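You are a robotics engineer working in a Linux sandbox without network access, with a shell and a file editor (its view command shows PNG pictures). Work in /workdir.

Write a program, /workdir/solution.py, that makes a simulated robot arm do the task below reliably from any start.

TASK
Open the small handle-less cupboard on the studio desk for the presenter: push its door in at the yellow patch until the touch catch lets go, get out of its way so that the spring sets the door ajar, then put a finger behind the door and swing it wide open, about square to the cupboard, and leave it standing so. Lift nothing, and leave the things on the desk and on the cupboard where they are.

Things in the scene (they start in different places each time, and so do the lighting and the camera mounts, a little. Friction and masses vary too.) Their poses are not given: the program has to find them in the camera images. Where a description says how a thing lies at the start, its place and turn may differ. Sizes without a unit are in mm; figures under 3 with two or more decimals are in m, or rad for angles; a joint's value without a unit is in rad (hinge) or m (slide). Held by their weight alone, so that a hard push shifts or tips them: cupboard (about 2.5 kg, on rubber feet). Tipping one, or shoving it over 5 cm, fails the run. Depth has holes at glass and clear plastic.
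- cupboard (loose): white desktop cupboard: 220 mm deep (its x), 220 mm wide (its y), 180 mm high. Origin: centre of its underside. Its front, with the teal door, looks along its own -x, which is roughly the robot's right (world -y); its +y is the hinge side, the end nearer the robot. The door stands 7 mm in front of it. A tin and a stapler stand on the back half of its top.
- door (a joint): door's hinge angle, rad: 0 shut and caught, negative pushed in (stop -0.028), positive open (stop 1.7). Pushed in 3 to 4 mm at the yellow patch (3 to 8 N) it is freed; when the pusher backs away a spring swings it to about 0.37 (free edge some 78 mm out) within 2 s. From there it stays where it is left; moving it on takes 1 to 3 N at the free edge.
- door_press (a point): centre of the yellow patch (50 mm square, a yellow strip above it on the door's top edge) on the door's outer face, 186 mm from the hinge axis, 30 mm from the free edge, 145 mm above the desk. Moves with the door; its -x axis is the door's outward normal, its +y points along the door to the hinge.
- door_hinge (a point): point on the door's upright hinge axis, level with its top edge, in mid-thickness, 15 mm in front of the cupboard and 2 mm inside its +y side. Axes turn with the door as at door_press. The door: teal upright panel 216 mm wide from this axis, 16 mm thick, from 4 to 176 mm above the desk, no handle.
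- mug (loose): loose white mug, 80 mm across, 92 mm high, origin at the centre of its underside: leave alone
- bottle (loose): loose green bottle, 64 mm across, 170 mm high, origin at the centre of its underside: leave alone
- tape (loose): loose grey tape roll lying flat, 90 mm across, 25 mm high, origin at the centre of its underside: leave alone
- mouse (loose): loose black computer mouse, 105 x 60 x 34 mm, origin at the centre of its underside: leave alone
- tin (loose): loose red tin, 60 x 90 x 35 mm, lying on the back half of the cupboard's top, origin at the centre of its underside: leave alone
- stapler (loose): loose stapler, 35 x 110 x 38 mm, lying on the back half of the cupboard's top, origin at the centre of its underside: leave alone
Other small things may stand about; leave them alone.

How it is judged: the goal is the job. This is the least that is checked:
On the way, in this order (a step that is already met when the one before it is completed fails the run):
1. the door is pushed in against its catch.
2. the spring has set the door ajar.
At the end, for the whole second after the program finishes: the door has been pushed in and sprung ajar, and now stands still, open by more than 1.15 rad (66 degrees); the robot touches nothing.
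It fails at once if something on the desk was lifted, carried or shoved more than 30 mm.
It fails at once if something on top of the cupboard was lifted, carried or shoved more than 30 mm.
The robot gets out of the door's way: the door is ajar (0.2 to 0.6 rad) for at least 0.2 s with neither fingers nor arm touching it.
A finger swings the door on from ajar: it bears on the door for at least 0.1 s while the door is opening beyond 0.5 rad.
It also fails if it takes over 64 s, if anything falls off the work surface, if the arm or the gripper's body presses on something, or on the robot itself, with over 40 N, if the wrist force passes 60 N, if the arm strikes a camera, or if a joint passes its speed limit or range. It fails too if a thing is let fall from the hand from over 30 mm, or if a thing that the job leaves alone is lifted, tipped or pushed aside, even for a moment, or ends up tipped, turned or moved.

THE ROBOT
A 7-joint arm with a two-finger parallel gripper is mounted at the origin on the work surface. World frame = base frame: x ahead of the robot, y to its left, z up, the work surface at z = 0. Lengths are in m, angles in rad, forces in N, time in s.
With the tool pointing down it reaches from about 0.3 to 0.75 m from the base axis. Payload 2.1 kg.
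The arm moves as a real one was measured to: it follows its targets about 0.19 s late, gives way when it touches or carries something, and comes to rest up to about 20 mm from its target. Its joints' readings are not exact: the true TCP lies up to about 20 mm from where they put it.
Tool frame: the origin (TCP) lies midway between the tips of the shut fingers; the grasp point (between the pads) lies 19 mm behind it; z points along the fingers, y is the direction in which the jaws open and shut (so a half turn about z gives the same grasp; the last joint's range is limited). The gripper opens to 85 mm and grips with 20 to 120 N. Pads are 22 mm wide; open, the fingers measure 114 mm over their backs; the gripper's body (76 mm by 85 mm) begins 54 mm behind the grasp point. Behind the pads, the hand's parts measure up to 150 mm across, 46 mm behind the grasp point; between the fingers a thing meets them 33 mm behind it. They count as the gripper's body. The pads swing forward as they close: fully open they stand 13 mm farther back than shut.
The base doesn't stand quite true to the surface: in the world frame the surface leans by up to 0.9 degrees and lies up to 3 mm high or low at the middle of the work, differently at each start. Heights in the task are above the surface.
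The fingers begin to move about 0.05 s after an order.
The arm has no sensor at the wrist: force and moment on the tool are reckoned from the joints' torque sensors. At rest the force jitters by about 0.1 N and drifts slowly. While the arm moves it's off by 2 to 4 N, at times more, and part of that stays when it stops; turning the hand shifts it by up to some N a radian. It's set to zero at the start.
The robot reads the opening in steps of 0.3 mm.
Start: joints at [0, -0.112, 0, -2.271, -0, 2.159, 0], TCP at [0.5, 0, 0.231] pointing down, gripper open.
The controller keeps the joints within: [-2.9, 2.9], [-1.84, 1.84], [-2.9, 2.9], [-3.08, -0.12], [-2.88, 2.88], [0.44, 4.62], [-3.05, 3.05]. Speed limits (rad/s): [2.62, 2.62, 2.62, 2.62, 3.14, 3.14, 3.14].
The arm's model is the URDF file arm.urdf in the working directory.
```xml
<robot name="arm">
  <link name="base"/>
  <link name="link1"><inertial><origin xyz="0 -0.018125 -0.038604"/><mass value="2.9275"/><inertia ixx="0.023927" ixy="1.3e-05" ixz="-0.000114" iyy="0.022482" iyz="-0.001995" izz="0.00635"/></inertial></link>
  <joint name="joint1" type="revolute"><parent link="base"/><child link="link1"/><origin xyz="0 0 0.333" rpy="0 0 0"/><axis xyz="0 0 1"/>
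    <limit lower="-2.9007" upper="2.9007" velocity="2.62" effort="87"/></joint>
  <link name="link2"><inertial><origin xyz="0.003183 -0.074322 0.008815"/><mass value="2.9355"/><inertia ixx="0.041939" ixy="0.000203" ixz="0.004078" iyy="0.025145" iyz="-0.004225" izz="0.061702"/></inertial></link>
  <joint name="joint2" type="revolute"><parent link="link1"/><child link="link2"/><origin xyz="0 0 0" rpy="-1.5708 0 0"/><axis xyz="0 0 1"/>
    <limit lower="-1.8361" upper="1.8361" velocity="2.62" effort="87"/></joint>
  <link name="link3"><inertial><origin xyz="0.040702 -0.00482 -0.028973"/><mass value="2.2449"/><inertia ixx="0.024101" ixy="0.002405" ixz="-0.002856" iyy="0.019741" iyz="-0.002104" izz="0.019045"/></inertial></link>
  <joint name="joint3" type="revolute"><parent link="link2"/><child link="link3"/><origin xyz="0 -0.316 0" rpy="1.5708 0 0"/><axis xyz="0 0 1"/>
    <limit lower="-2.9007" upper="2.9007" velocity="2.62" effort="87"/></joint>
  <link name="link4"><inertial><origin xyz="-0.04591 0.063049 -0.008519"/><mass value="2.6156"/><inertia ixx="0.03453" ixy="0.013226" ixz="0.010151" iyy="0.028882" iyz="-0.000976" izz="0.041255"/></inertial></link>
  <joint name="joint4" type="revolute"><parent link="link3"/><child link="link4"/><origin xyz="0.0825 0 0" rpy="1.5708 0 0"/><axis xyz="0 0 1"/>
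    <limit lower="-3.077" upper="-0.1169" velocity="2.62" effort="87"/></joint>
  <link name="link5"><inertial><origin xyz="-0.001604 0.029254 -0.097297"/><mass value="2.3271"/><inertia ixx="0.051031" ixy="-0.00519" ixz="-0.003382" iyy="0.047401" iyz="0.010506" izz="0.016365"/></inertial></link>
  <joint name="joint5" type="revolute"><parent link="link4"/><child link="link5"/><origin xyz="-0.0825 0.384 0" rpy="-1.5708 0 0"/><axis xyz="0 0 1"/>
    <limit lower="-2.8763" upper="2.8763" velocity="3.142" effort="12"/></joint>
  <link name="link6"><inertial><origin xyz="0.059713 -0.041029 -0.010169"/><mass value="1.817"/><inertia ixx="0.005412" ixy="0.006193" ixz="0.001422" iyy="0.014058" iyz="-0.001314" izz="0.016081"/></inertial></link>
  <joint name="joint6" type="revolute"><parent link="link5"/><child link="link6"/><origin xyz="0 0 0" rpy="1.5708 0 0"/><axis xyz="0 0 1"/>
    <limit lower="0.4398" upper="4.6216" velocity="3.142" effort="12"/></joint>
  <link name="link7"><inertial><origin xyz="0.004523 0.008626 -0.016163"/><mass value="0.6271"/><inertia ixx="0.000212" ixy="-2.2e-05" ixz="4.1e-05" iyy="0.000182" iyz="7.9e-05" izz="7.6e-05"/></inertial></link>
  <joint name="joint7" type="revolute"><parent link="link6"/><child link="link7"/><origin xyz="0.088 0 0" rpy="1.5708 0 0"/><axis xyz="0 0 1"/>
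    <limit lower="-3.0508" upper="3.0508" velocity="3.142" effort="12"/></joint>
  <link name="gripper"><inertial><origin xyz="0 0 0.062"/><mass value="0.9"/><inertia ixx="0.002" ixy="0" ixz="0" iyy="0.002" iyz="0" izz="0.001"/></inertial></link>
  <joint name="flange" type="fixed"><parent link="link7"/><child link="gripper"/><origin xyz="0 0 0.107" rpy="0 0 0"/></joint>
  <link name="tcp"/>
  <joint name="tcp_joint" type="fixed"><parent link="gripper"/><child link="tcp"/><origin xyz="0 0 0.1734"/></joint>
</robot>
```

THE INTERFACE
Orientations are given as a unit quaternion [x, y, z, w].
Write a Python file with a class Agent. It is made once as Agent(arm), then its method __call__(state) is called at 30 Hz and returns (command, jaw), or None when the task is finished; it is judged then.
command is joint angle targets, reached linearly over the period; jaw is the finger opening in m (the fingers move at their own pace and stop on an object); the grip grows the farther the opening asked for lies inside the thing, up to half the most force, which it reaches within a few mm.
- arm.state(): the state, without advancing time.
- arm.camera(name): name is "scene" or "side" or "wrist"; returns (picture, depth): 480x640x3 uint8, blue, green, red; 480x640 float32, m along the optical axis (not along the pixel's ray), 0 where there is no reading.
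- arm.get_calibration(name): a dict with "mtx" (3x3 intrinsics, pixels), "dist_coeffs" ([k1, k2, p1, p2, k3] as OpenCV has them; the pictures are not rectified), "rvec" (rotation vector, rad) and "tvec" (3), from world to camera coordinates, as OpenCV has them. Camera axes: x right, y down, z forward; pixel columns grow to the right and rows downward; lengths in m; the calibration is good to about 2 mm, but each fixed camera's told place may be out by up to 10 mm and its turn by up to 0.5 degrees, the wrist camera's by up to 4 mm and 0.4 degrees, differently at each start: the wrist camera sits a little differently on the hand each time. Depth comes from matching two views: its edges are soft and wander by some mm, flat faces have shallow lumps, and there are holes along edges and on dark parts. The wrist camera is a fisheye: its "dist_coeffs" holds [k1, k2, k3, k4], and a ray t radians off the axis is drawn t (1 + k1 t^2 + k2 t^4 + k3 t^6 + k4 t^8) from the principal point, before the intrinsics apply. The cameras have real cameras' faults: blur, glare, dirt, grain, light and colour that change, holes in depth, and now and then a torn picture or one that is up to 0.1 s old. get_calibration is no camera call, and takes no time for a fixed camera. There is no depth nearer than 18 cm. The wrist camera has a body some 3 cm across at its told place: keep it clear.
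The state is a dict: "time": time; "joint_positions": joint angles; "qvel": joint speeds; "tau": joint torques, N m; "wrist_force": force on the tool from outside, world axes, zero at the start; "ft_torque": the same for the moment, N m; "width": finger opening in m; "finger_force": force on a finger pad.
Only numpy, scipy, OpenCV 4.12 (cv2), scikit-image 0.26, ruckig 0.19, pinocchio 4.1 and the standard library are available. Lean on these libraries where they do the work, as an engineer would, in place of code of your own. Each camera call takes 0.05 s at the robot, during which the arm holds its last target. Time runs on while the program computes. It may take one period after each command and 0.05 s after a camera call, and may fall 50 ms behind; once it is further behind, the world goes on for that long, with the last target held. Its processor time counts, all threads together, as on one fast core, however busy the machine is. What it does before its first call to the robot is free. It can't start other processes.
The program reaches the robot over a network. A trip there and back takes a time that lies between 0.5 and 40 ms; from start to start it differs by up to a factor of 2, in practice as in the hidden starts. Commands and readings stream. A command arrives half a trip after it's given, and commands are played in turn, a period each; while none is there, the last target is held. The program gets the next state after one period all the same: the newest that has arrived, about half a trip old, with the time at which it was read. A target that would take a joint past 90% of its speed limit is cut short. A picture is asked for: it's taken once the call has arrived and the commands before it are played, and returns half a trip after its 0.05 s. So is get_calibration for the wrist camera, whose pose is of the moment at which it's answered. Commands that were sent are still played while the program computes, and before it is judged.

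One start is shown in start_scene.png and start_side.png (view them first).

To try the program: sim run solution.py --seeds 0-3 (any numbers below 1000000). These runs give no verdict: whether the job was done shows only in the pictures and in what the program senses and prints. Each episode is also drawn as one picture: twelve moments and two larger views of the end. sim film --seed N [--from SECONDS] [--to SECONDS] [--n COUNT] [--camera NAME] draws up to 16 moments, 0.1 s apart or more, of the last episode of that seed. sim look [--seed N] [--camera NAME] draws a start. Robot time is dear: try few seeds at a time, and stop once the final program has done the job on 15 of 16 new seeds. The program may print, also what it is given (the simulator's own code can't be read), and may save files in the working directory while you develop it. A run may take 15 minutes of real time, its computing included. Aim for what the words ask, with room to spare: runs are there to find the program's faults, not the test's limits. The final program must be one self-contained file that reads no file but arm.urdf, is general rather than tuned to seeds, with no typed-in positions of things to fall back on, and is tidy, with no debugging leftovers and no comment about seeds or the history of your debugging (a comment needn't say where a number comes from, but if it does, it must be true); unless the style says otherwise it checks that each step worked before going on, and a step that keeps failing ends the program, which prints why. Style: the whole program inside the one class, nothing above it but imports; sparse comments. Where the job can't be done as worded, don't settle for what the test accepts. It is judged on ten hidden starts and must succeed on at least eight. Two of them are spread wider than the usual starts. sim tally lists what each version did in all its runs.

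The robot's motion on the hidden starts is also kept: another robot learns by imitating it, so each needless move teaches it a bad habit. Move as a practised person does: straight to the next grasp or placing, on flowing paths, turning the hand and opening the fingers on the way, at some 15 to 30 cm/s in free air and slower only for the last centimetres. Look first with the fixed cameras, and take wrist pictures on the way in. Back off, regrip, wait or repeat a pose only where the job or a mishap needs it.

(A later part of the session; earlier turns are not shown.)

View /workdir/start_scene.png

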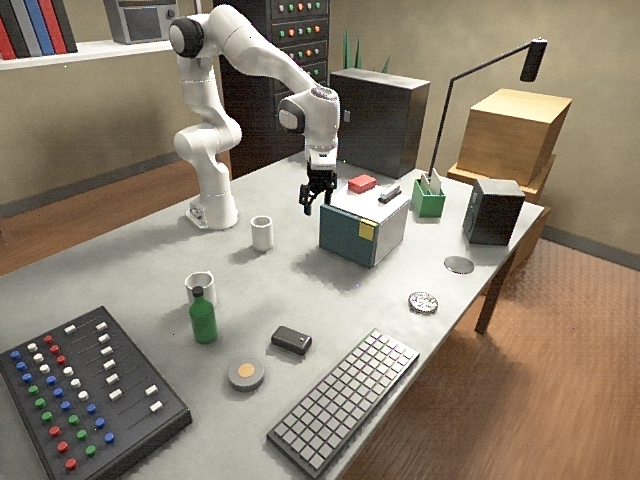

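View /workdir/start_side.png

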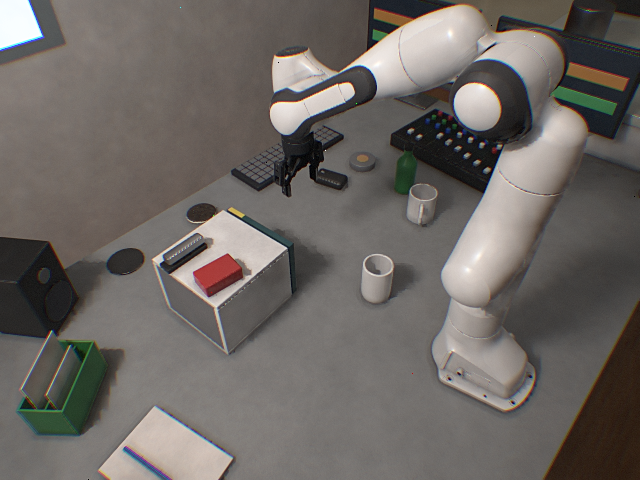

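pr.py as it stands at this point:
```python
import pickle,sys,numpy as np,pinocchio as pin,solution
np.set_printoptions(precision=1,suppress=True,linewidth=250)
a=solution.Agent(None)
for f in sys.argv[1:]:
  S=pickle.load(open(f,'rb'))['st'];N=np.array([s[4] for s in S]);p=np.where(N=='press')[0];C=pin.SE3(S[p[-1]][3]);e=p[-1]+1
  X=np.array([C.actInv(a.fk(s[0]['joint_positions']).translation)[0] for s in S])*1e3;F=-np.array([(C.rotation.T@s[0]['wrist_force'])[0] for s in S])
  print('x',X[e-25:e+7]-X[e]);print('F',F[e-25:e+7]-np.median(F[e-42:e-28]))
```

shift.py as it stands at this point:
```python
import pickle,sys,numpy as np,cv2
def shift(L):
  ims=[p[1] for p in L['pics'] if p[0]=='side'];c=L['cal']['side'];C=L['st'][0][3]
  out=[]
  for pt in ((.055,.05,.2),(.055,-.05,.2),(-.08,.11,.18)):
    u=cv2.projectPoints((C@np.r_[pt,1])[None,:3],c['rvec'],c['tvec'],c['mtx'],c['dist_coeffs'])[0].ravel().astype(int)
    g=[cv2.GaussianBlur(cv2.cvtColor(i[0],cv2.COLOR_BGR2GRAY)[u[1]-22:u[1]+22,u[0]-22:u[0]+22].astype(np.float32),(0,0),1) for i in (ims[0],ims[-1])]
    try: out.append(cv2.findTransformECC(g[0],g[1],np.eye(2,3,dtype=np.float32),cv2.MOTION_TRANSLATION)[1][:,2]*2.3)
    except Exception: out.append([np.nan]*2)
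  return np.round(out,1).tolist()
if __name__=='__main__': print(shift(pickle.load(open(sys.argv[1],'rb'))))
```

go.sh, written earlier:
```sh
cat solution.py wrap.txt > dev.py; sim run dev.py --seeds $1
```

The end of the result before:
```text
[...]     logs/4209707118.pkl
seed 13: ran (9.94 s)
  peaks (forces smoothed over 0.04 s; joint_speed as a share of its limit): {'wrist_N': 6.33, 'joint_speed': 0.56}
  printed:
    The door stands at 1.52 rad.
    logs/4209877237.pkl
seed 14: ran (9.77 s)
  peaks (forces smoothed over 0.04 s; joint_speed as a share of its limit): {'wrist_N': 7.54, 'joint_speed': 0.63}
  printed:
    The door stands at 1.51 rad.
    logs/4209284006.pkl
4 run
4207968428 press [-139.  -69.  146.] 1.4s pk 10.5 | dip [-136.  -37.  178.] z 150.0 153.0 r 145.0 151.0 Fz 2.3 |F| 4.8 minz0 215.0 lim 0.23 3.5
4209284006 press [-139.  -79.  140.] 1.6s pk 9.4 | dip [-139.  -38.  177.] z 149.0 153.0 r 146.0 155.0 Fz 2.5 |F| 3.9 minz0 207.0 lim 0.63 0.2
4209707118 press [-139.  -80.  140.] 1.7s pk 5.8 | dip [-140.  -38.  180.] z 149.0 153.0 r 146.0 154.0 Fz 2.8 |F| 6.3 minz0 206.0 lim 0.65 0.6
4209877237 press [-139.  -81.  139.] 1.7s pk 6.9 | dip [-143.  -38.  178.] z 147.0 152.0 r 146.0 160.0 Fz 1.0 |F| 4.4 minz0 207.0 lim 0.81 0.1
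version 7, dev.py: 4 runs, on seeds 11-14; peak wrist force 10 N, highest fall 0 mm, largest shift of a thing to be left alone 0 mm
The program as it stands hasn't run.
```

```bash
cd /workdir; python pr.py logs/*; python shift.py logs/4207968428.pkl; ls -t pics | head -4; cp pics/$(ls -t pics | grep _11.png | head -1) p.png; cat solution.py | sed -n 1,145p
```

View /workdir/p.png

```text
x [-10.5  -9.8  -9.   -8.2  -7.4  -6.6  -5.8  -5.1  -4.8  -4.8  -4.7  -4.7  -4.5  -4.3  -4.2  -4.1  -3.9  -3.6  -3.3  -2.9  -2.4  -2.   -1.4  -0.9  -0.5   0.    0.4   0.6   0.5   0.5   0.3   0. ]
F [ 0.6  0.9  0.5  0.7  0.2  0.2  0.1  2.5  2.7  3.1  3.   2.9  3.1  4.3  4.6  4.9  5.2  5.3  5.7  5.6  5.5  5.6  5.6  5.6  5.5  6.5  7.8 10.2  8.9  8.8  6.3  2.5]
x [-10.6  -9.6  -8.6  -7.6  -6.7  -5.8  -5.1  -4.8  -4.7  -4.8  -4.7  -4.6  -4.5  -4.3  -4.1  -4.   -3.8  -3.6  -3.4  -3.   -2.5  -2.1  -1.5  -1.   -0.5   0.    0.5   0.9   1.2   1.2   0.9   0.5]
F [ 1.   0.9  0.3 -0.2  0.4  0.1  2.1  3.2  3.1  2.4  3.1  3.4  3.3  3.1  4.1  4.5  4.5  4.4  4.4  4.3  4.8  5.5  5.3  5.   5.7  6.1  7.   7.   8.8  7.8  5.4  2.3]
x [-8.2 -7.2 -6.2 -5.2 -4.8 -4.8 -4.9 -4.8 -4.7 -4.7 -4.7 -4.6 -4.4 -4.2 -3.9 -3.7 -3.5 -3.2 -3.  -2.6 -2.2 -1.8 -1.3 -0.9 -0.4  0.   0.4  0.8  1.2  1.1  0.6  0.1]
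F [0.3 0.4 0.2 2.2 2.5 2.  1.2 1.7 2.5 2.8 3.  3.  3.1 3.1 3.7 4.3 4.3 4.5 4.7 4.8 5.  4.6 4.3 4.7 5.2 5.2 5.  5.3 6.2 5.4 1.3 0.4]
x [-5.7 -4.9 -4.9 -5.  -4.9 -4.9 -4.8 -4.8 -4.7 -4.7 -4.6 -4.4 -4.1 -3.8 -3.6 -3.6 -3.4 -3.2 -2.9 -2.5 -2.1 -1.6 -1.2 -0.7 -0.4  0.   0.4  0.7  1.1  1.   0.7  0.3]
F [-0.4  1.8  1.9  1.1  1.6  1.8  2.   2.2  2.7  2.7  2.7  3.   3.1  3.9  3.6  3.7  4.4  4.5  5.   4.8  5.1  5.5  5.8  5.4  5.2  5.4  5.2  5.5  5.6  5.2  1.9  0.3]
[[-3.5, 0.4000000059604645], [-2.700000047683716, 0.30000001192092896], [-1.100000023841858, -2.0]]
film_25_14.png
film_25_13.png
film_25_12.png
film_25_11.png
import cv2
import numpy as np
import pinocchio as pin
from scipy.interpolate import BPoly
from scipy.optimize import least_squares
from scipy.spatial.transform import Rotation, Slerp


class Agent:
    DT = 1 / 30
    STRAIGHTEST_ELBOW = -0.6

    # Cupboard frame: origin under its middle, door towards -x, hinge towards +y.
    HALF = 0.110
    TOP = 0.180
    FACE = -0.133
    HINGE = np.array([-0.125, 0.108, 0.0])
    PATCH = np.array([-0.133, -0.078, 0.145])
    DOOR_WIDTH = 0.216
    DOOR_HALF = 0.008
    AJAR = 0.37
    SQUARE = 1.58

    PAD_HALF = 0.011
    TILT = 0.35
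    SAG = 0.006
    CREEP = 0.025
    # The catch's peg sticks out behind the patch, so the fingers go in nearer the hinge.
    HOOK_RADIUS = 0.146
    HOOK_GAP = 0.015
    HOOK_HEIGHT = 0.158
    CLEAR_HEIGHT = 0.220

    class Failure(Exception):
        pass

    def __init__(self, arm):
        self.arm = arm
        self.model = pin.buildModelFromUrdf("arm.urdf")
        self.data = self.model.createData()
        self.tcp = self.model.getFrameId("tcp")
        self.pixels = np.stack(np.meshgrid(np.arange(0., 640, 2), np.arange(0., 480, 2)), -1).reshape(-1, 1, 2)
        self.rays = {}
        self.steps = self.job()

    def __call__(self, state):
        self.state = state
        try:
            return next(self.steps, None)
        except self.Failure as why:
            print("Stopped:", why)
            return None

    # The job

    def job(self):
        self.q = np.array(self.state["joint_positions"])
        self.target = self.fk(self.q)
        self.mount = self.target.inverse() * self.told_pose("wrist")
        self.fixed_view = self.cupboard = yield from self.insist(
            self.find_cupboard, "the fixed cameras show no cupboard with a yellow patch")

        for travel, force in ((0.0049, 9.0), (0.0065, 10.0), (0.008, 12.0)):
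            yield from self.move([self.PATCH + [-0.08, 0, 0.075]], 0, self.TILT, lead=0.25)
            self.cupboard = yield from self.insist(self.find_door, "the wrist camera shows no shut door")
            yield from self.press(travel, force)
            angle = yield from self.await_spring()
            if angle > 0.2:
                break
            print("The door stayed shut.")
        else:
            raise self.Failure("the catch does not let go")

        for attempt in range(3):
            if attempt:
                yield from self.move([self.behind_door(angle, self.CLEAR_HEIGHT)], -angle, 0)
            yield from self.swing(angle)
            angle = self.door_angle() or self.door_angle(fixed=True)
            print(f"The door stands at {angle:.2f} rad.")
            if angle > 1.35:
                return
            if angle < 0.2:
                raise self.Failure("the door is no longer seen to be open")
        raise self.Failure("the door does not swing wide open")

    def insist(self, look, complaint):
        for _ in range(5):
            found = look()
            if found is not None:
                return found
            yield from self.hold(0.1)
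        raise self.Failure(complaint)

    def press(self, travel, force):
        """Push the patch until the door has given by travel or resists with force, then rise out of its way."""
        touch = self.PATCH - self.PAD_HALF * np.array([np.cos(self.TILT), 0, np.sin(self.TILT)]) + [0, 0, self.SAG]
        yield from self.move([touch - [0.055, 0, 0], touch - [0.011, 0, 0]], 0, self.TILT, end_speed=self.CREEP)
        inward = self.cupboard.rotation[:, 0]
        unloaded = [-inward @ self.state["wrist_force"]]
        contact = x = self.reached()[0]
        load, pace = 0.0, 1.0
        while self.aimed()[0] < touch[0] + 0.06 and x < touch[0] + 0.025:
            ahead = self.target.translation + inward * self.CREEP * self.DT
            yield self.step(pin.SE3(self.target.rotation, ahead))
            x, push = self.reached()[0], -inward @ self.state["wrist_force"]
            load += 0.6 * (push - np.median(unloaded[-12:]) - load)
            pace += 0.6 * ((self.reached(self.DT)[0] - x) / (self.CREEP * self.DT) - pace)
            # The force reading drifts, so it is zeroed for as long as the hand keeps pace with its target.
            coasting = pace > 0.6 and load < min(5 * pace - 0.5, 4.5)
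            if coasting:
                unloaded.append(push)
            if coasting or load < 0.8:
                contact = x
            bottomed = pace < 0.15 and x - contact > 0.7 * travel
            if load > force or (load > 2.5 and (bottomed or x - contact > travel)):
                break
        self.cupboard = self.cupboard * self.planar(np.clip(contact - touch[0], -0.008, 0.008), 0, 0)
        away = [touch - [0.05, 0, 0], touch + [-0.045, 0, 0.07], self.behind_door(self.AJAR, self.CLEAR_HEIGHT)]
        yield from self.move(away, -self.AJAR, 0, start_speed=0.15, lead=0.1)

    def await_spring(self):
        deadline = self.state["time"] + 2.2
        angle = 0.0
        while self.state["time"] < deadline:
            yield from self.hold(0.14)
            before, angle = angle, self.door_angle()
            if angle > 0.27 or (angle > 0.22 and abs(angle - before) < 0.01):
                return angle
        return angle or self.door_angle(fixed=True)

    def swing(self, start):
        """Dip the fingers behind the door, sweep them round the hinge and lift them out."""
        dip, overlap = 0.6, 0.15
        sweep = max(self.SQUARE + self.HOOK_GAP / self.HOOK_RADIUS - start, 0)
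        duration = 0.5 + 0.75 * sweep
        shift = self.aimed() - self.behind_door(start, self.CLEAR_HEIGHT)
        twist = pin.log3(self.hand(-start, 0).T @ self.target.rotation)
        rest = np.array(self.state["wrist_force"])
        for t in np.arange(self.DT, dip - overlap + duration + self.DT, self.DT):
            angle = start + sweep * self.ease((t - dip + overlap) / duration)
            height = self.CLEAR_HEIGHT + (self.HOOK_HEIGHT - self.CLEAR_HEIGHT) * self.ease(t / dip)
            fade = 1 - self.ease(2 * t / dip)
            point = self.behind_door(angle, height) + fade * shift
            yield self.step(pin.SE3(self.hand(-angle, 0) @ pin.exp3(fade * twist), self.cupboard.act(point)))
            load = self.state["wrist_force"] - rest
```

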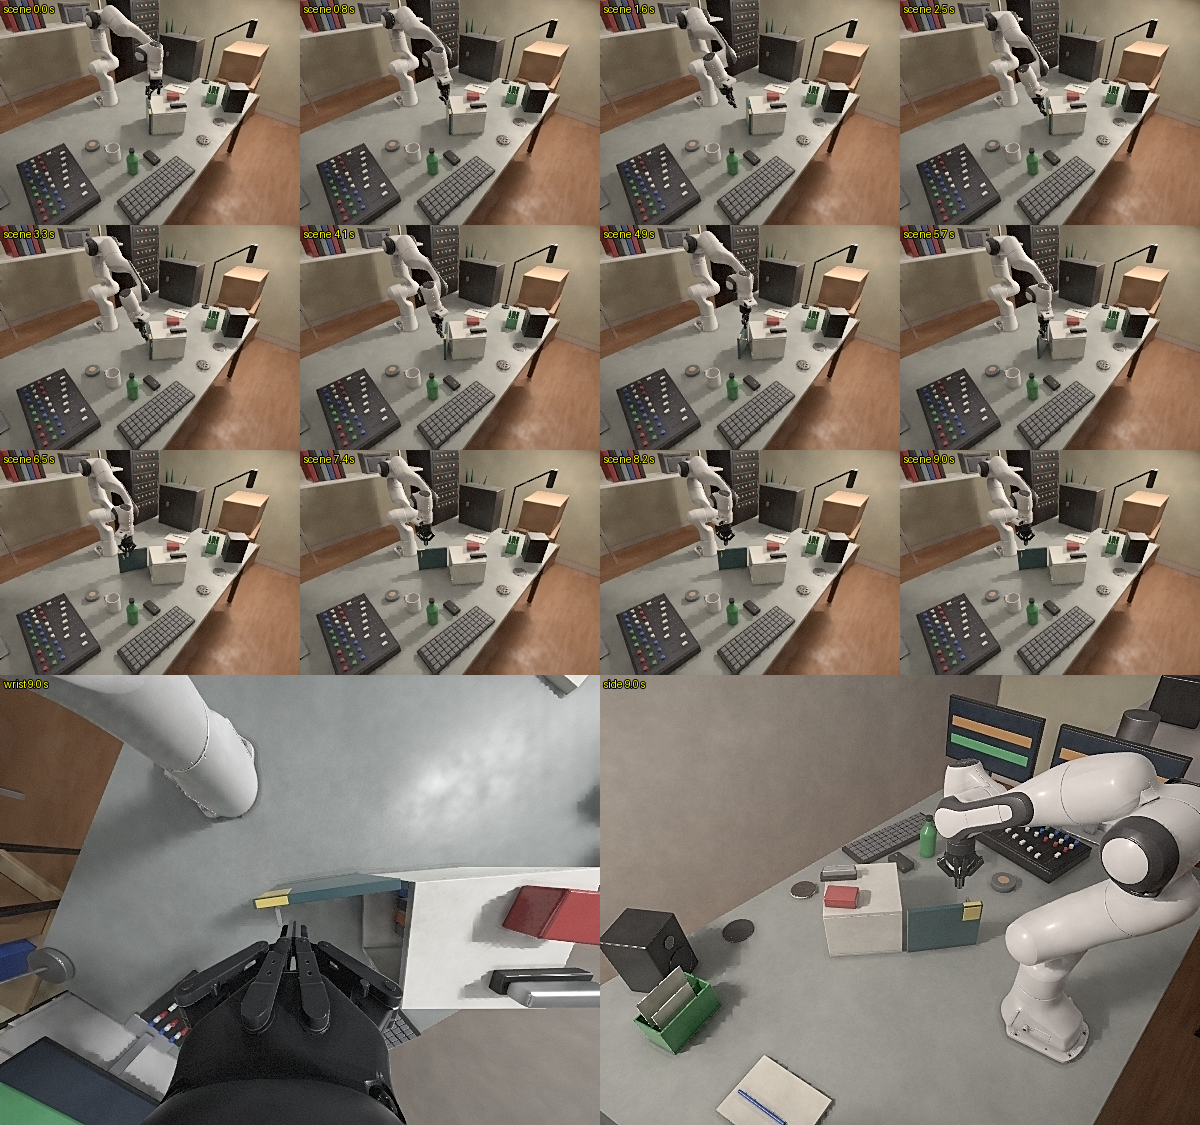

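```bash
cd /workdir; sim run solution.py --seeds 2000-2015 | tee final.txt | grep -v -e drawn -e printed | paste - - - | sed 's/peaks (forces[^)]*)//'; sim tally | tail -3
python - <<'E'
import re,cv2,numpy as np
fs=re.findall(r'picture: (\S+)',open('/workdir/final.txt').read());print(len(fs))
ims=[cv2.resize(cv2.imread(f)[675:],(800,300)) for f in fs]
while len(ims)%2: ims.append(ims[0]*0)
cv2.imwrite('/workdir/p.png',np.vstack([np.hstack(ims[i:i+2]) for i in range(0,len(ims),2)]))
E
```

View /workdir/p.png

```text
seed 2000: ran (9.67 s)	  : {'wrist_N': 7.16, 'joint_speed': 0.64}	    The door stands at 1.53 rad.
seed 2001: ran (10.27 s)	  : {'wrist_N': 6.09, 'joint_speed': 0.5}	    The door stands at 1.54 rad.
seed 2002: ran (9.83 s)	  : {'wrist_N': 7.02, 'joint_speed': 0.54}	    The door stands at 1.54 rad.
seed 2003: ran (9.66 s)	  : {'wrist_N': 6.78, 'joint_speed': 0.59}	    The door stands at 1.51 rad.
seed 2004: ran (10.07 s)	  : {'wrist_N': 6.18, 'joint_speed': 0.57}	    The door stands at 1.57 rad.
seed 2005: ran (10.33 s)	  : {'wrist_N': 7.09, 'joint_speed': 0.52}	    The door stands at 1.56 rad.
seed 2006: ran (9.32 s)	  : {'wrist_N': 7.99, 'joint_speed': 0.69}	    The door stands at 1.52 rad.
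seed 2007: ran (9.53 s)	  : {'wrist_N': 7.46, 'joint_speed': 0.62}	    The door stands at 1.51 rad.
seed 2008: ran (9.68 s)	  : {'wrist_N': 7.13, 'joint_speed': 0.55}	    The door stands at 1.50 rad.
seed 2009: ran (9.5 s)	  : {'wrist_N': 8.77, 'joint_speed': 0.61}	    The door stands at 1.51 rad.
seed 2010: ran (9.47 s)	  : {'wrist_N': 7.85, 'joint_speed': 0.6}	    The door stands at 1.51 rad.
seed 2011: ran (9.4 s)	  : {'wrist_N': 8.08, 'joint_speed': 0.65}	    The door stands at 1.53 rad.
seed 2012: ran (9.73 s)	  : {'wrist_N': 7.45, 'joint_speed': 0.65}	    The door stands at 1.53 rad.
seed 2013: ran (10.22 s)	  : {'wrist_N': 6.14, 'joint_speed': 0.5}	    The door stands at 1.56 rad.
seed 2014: ran (9.75 s)	  : {'wrist_N': 6.69, 'joint_speed': 0.61}	    The door stands at 1.53 rad.
seed 2015: ran (9.72 s)	  : {'wrist_N': 5.9, 'joint_speed': 0.55}	    The door stands at 1.52 rad.
16 run		
version 6, dev.py: 1 runs, on seeds 10; peak wrist force 10 N, highest fall 0 mm, largest shift of a thing to be left alone 5 mm
version 7, dev.py: 4 runs, on seeds 11-14; peak wrist force 10 N, highest fall 0 mm, largest shift of a thing to be left alone 0 mm
version 8, solution.py as it stands: 16 runs, on seeds 2000-2015; peak wrist force 9 N, highest fall 0 mm, largest shift of a thing to be left alone 0 mm
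16
```

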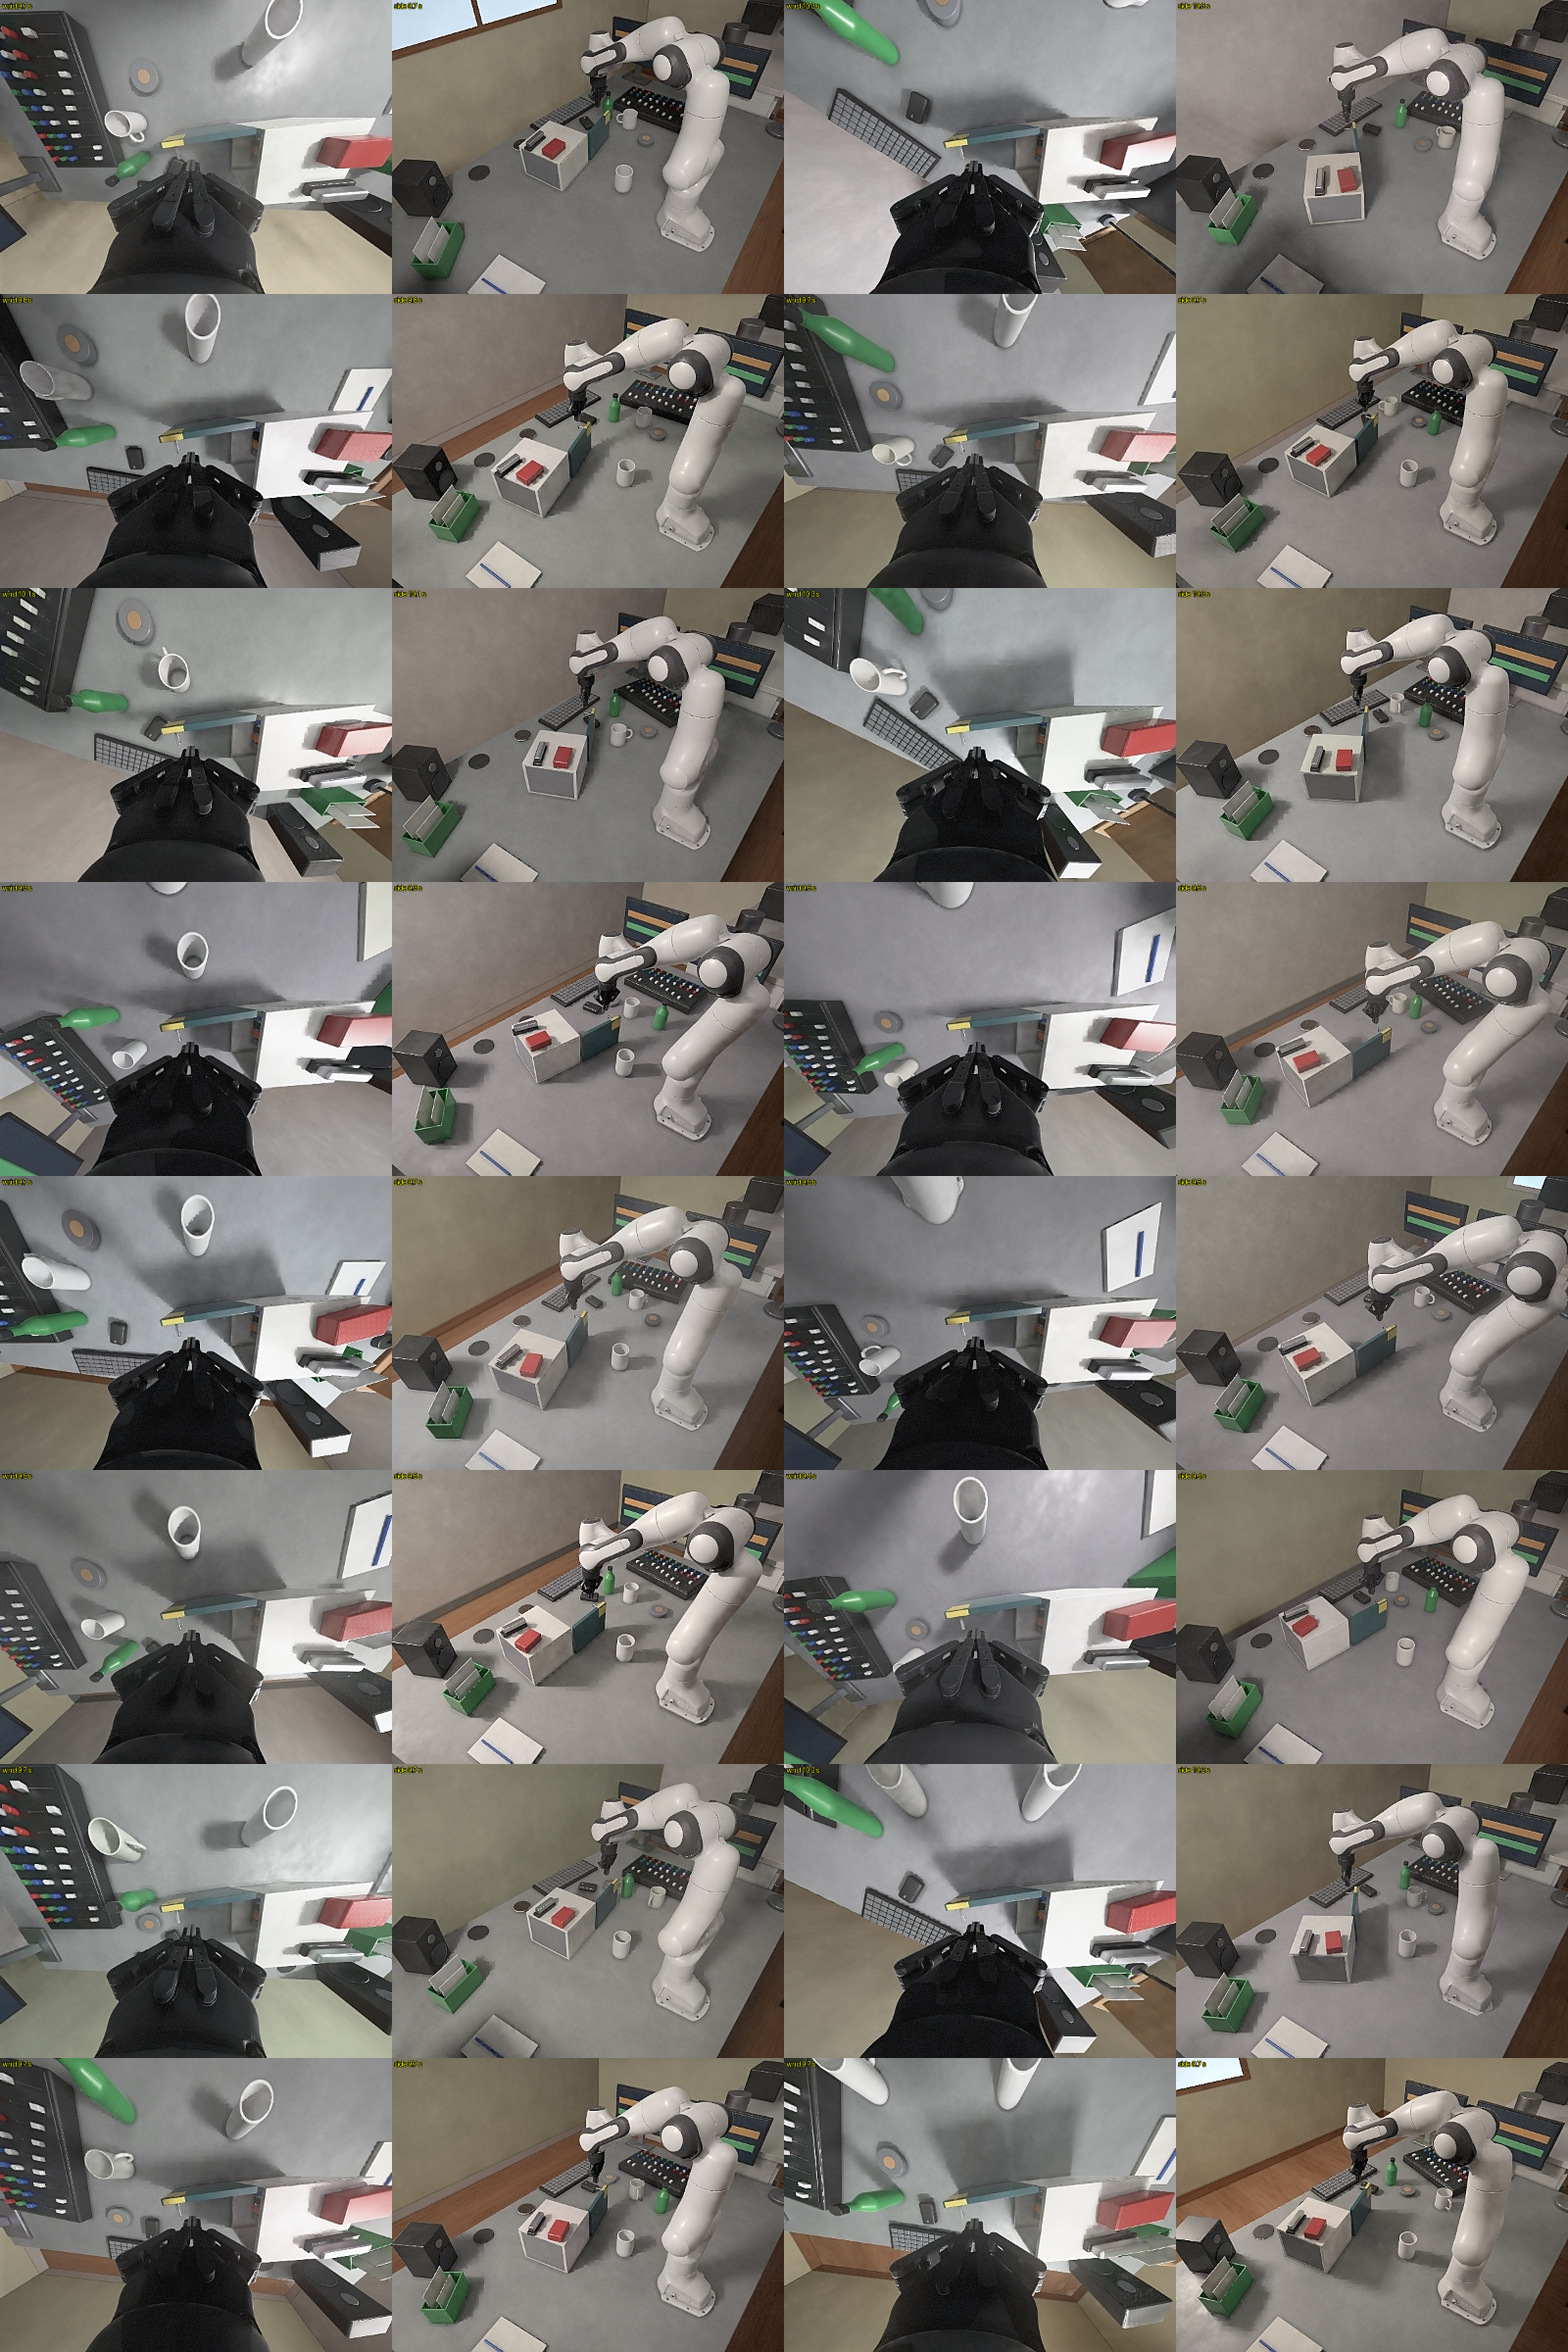

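```bash
cd /workdir; grep -n -e 'print(' -e '#' -e 'open(' solution.py; sed -n 145,162p solution.py; rm -rf data old logs dev.py t.py cap.py mont.py top.py util.py off*.py ana.py pr.py pics.py show.py stats.py shift.py wrap.txt go.sh m_*.png top.png p.png final.txt __pycache__; ls; sim tally | tail -1
```

```text
13:    # Cupboard frame: origin under its middle, door towards -x, hinge towards +y.
28:    # The catch's peg sticks out behind the patch, so the fingers go in nearer the hinge.
51:            print("Stopped:", why)
54:    # The job
70:            print("The door stayed shut.")
79:            print(f"The door stands at {angle:.2f} rad.")
108:            # The force reading drifts, so it is zeroed for as long as the hand keeps pace with its target.
147:                print("The fingers met something in the way.")
160:    # Seeing
284:    # Moving
            load = self.state["wrist_force"] - rest
            if load[2] > 7 or np.linalg.norm(load) > 14:
                print("The fingers met something in the way.")
                here = self.reached()
                out = [here, np.r_[here[:2], self.CLEAR_HEIGHT]]
                break
        else:
            out = [self.behind_door(angle - 0.1, z) for z in (self.HOOK_HEIGHT, self.CLEAR_HEIGHT + 0.01)]
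        yield from self.move(out, -angle, 0)
        yield from self.hold(0.2)

    def behind_door(self, angle, height):
        offset = np.array([self.DOOR_HALF + self.HOOK_GAP + self.PAD_HALF, -self.HOOK_RADIUS, height])
        return self.HINGE + self.planar(0, 0, -angle).act(offset)

    # Seeing

    def told_pose(self, name):
arm.urdf
pics
solution.py
start_scene.png
start_side.png
version 8, solution.py as it stands: 16 runs, on seeds 2000-2015; peak wrist force 9 N, highest fall 0 mm, largest shift of a thing to be left alone 0 mm
```

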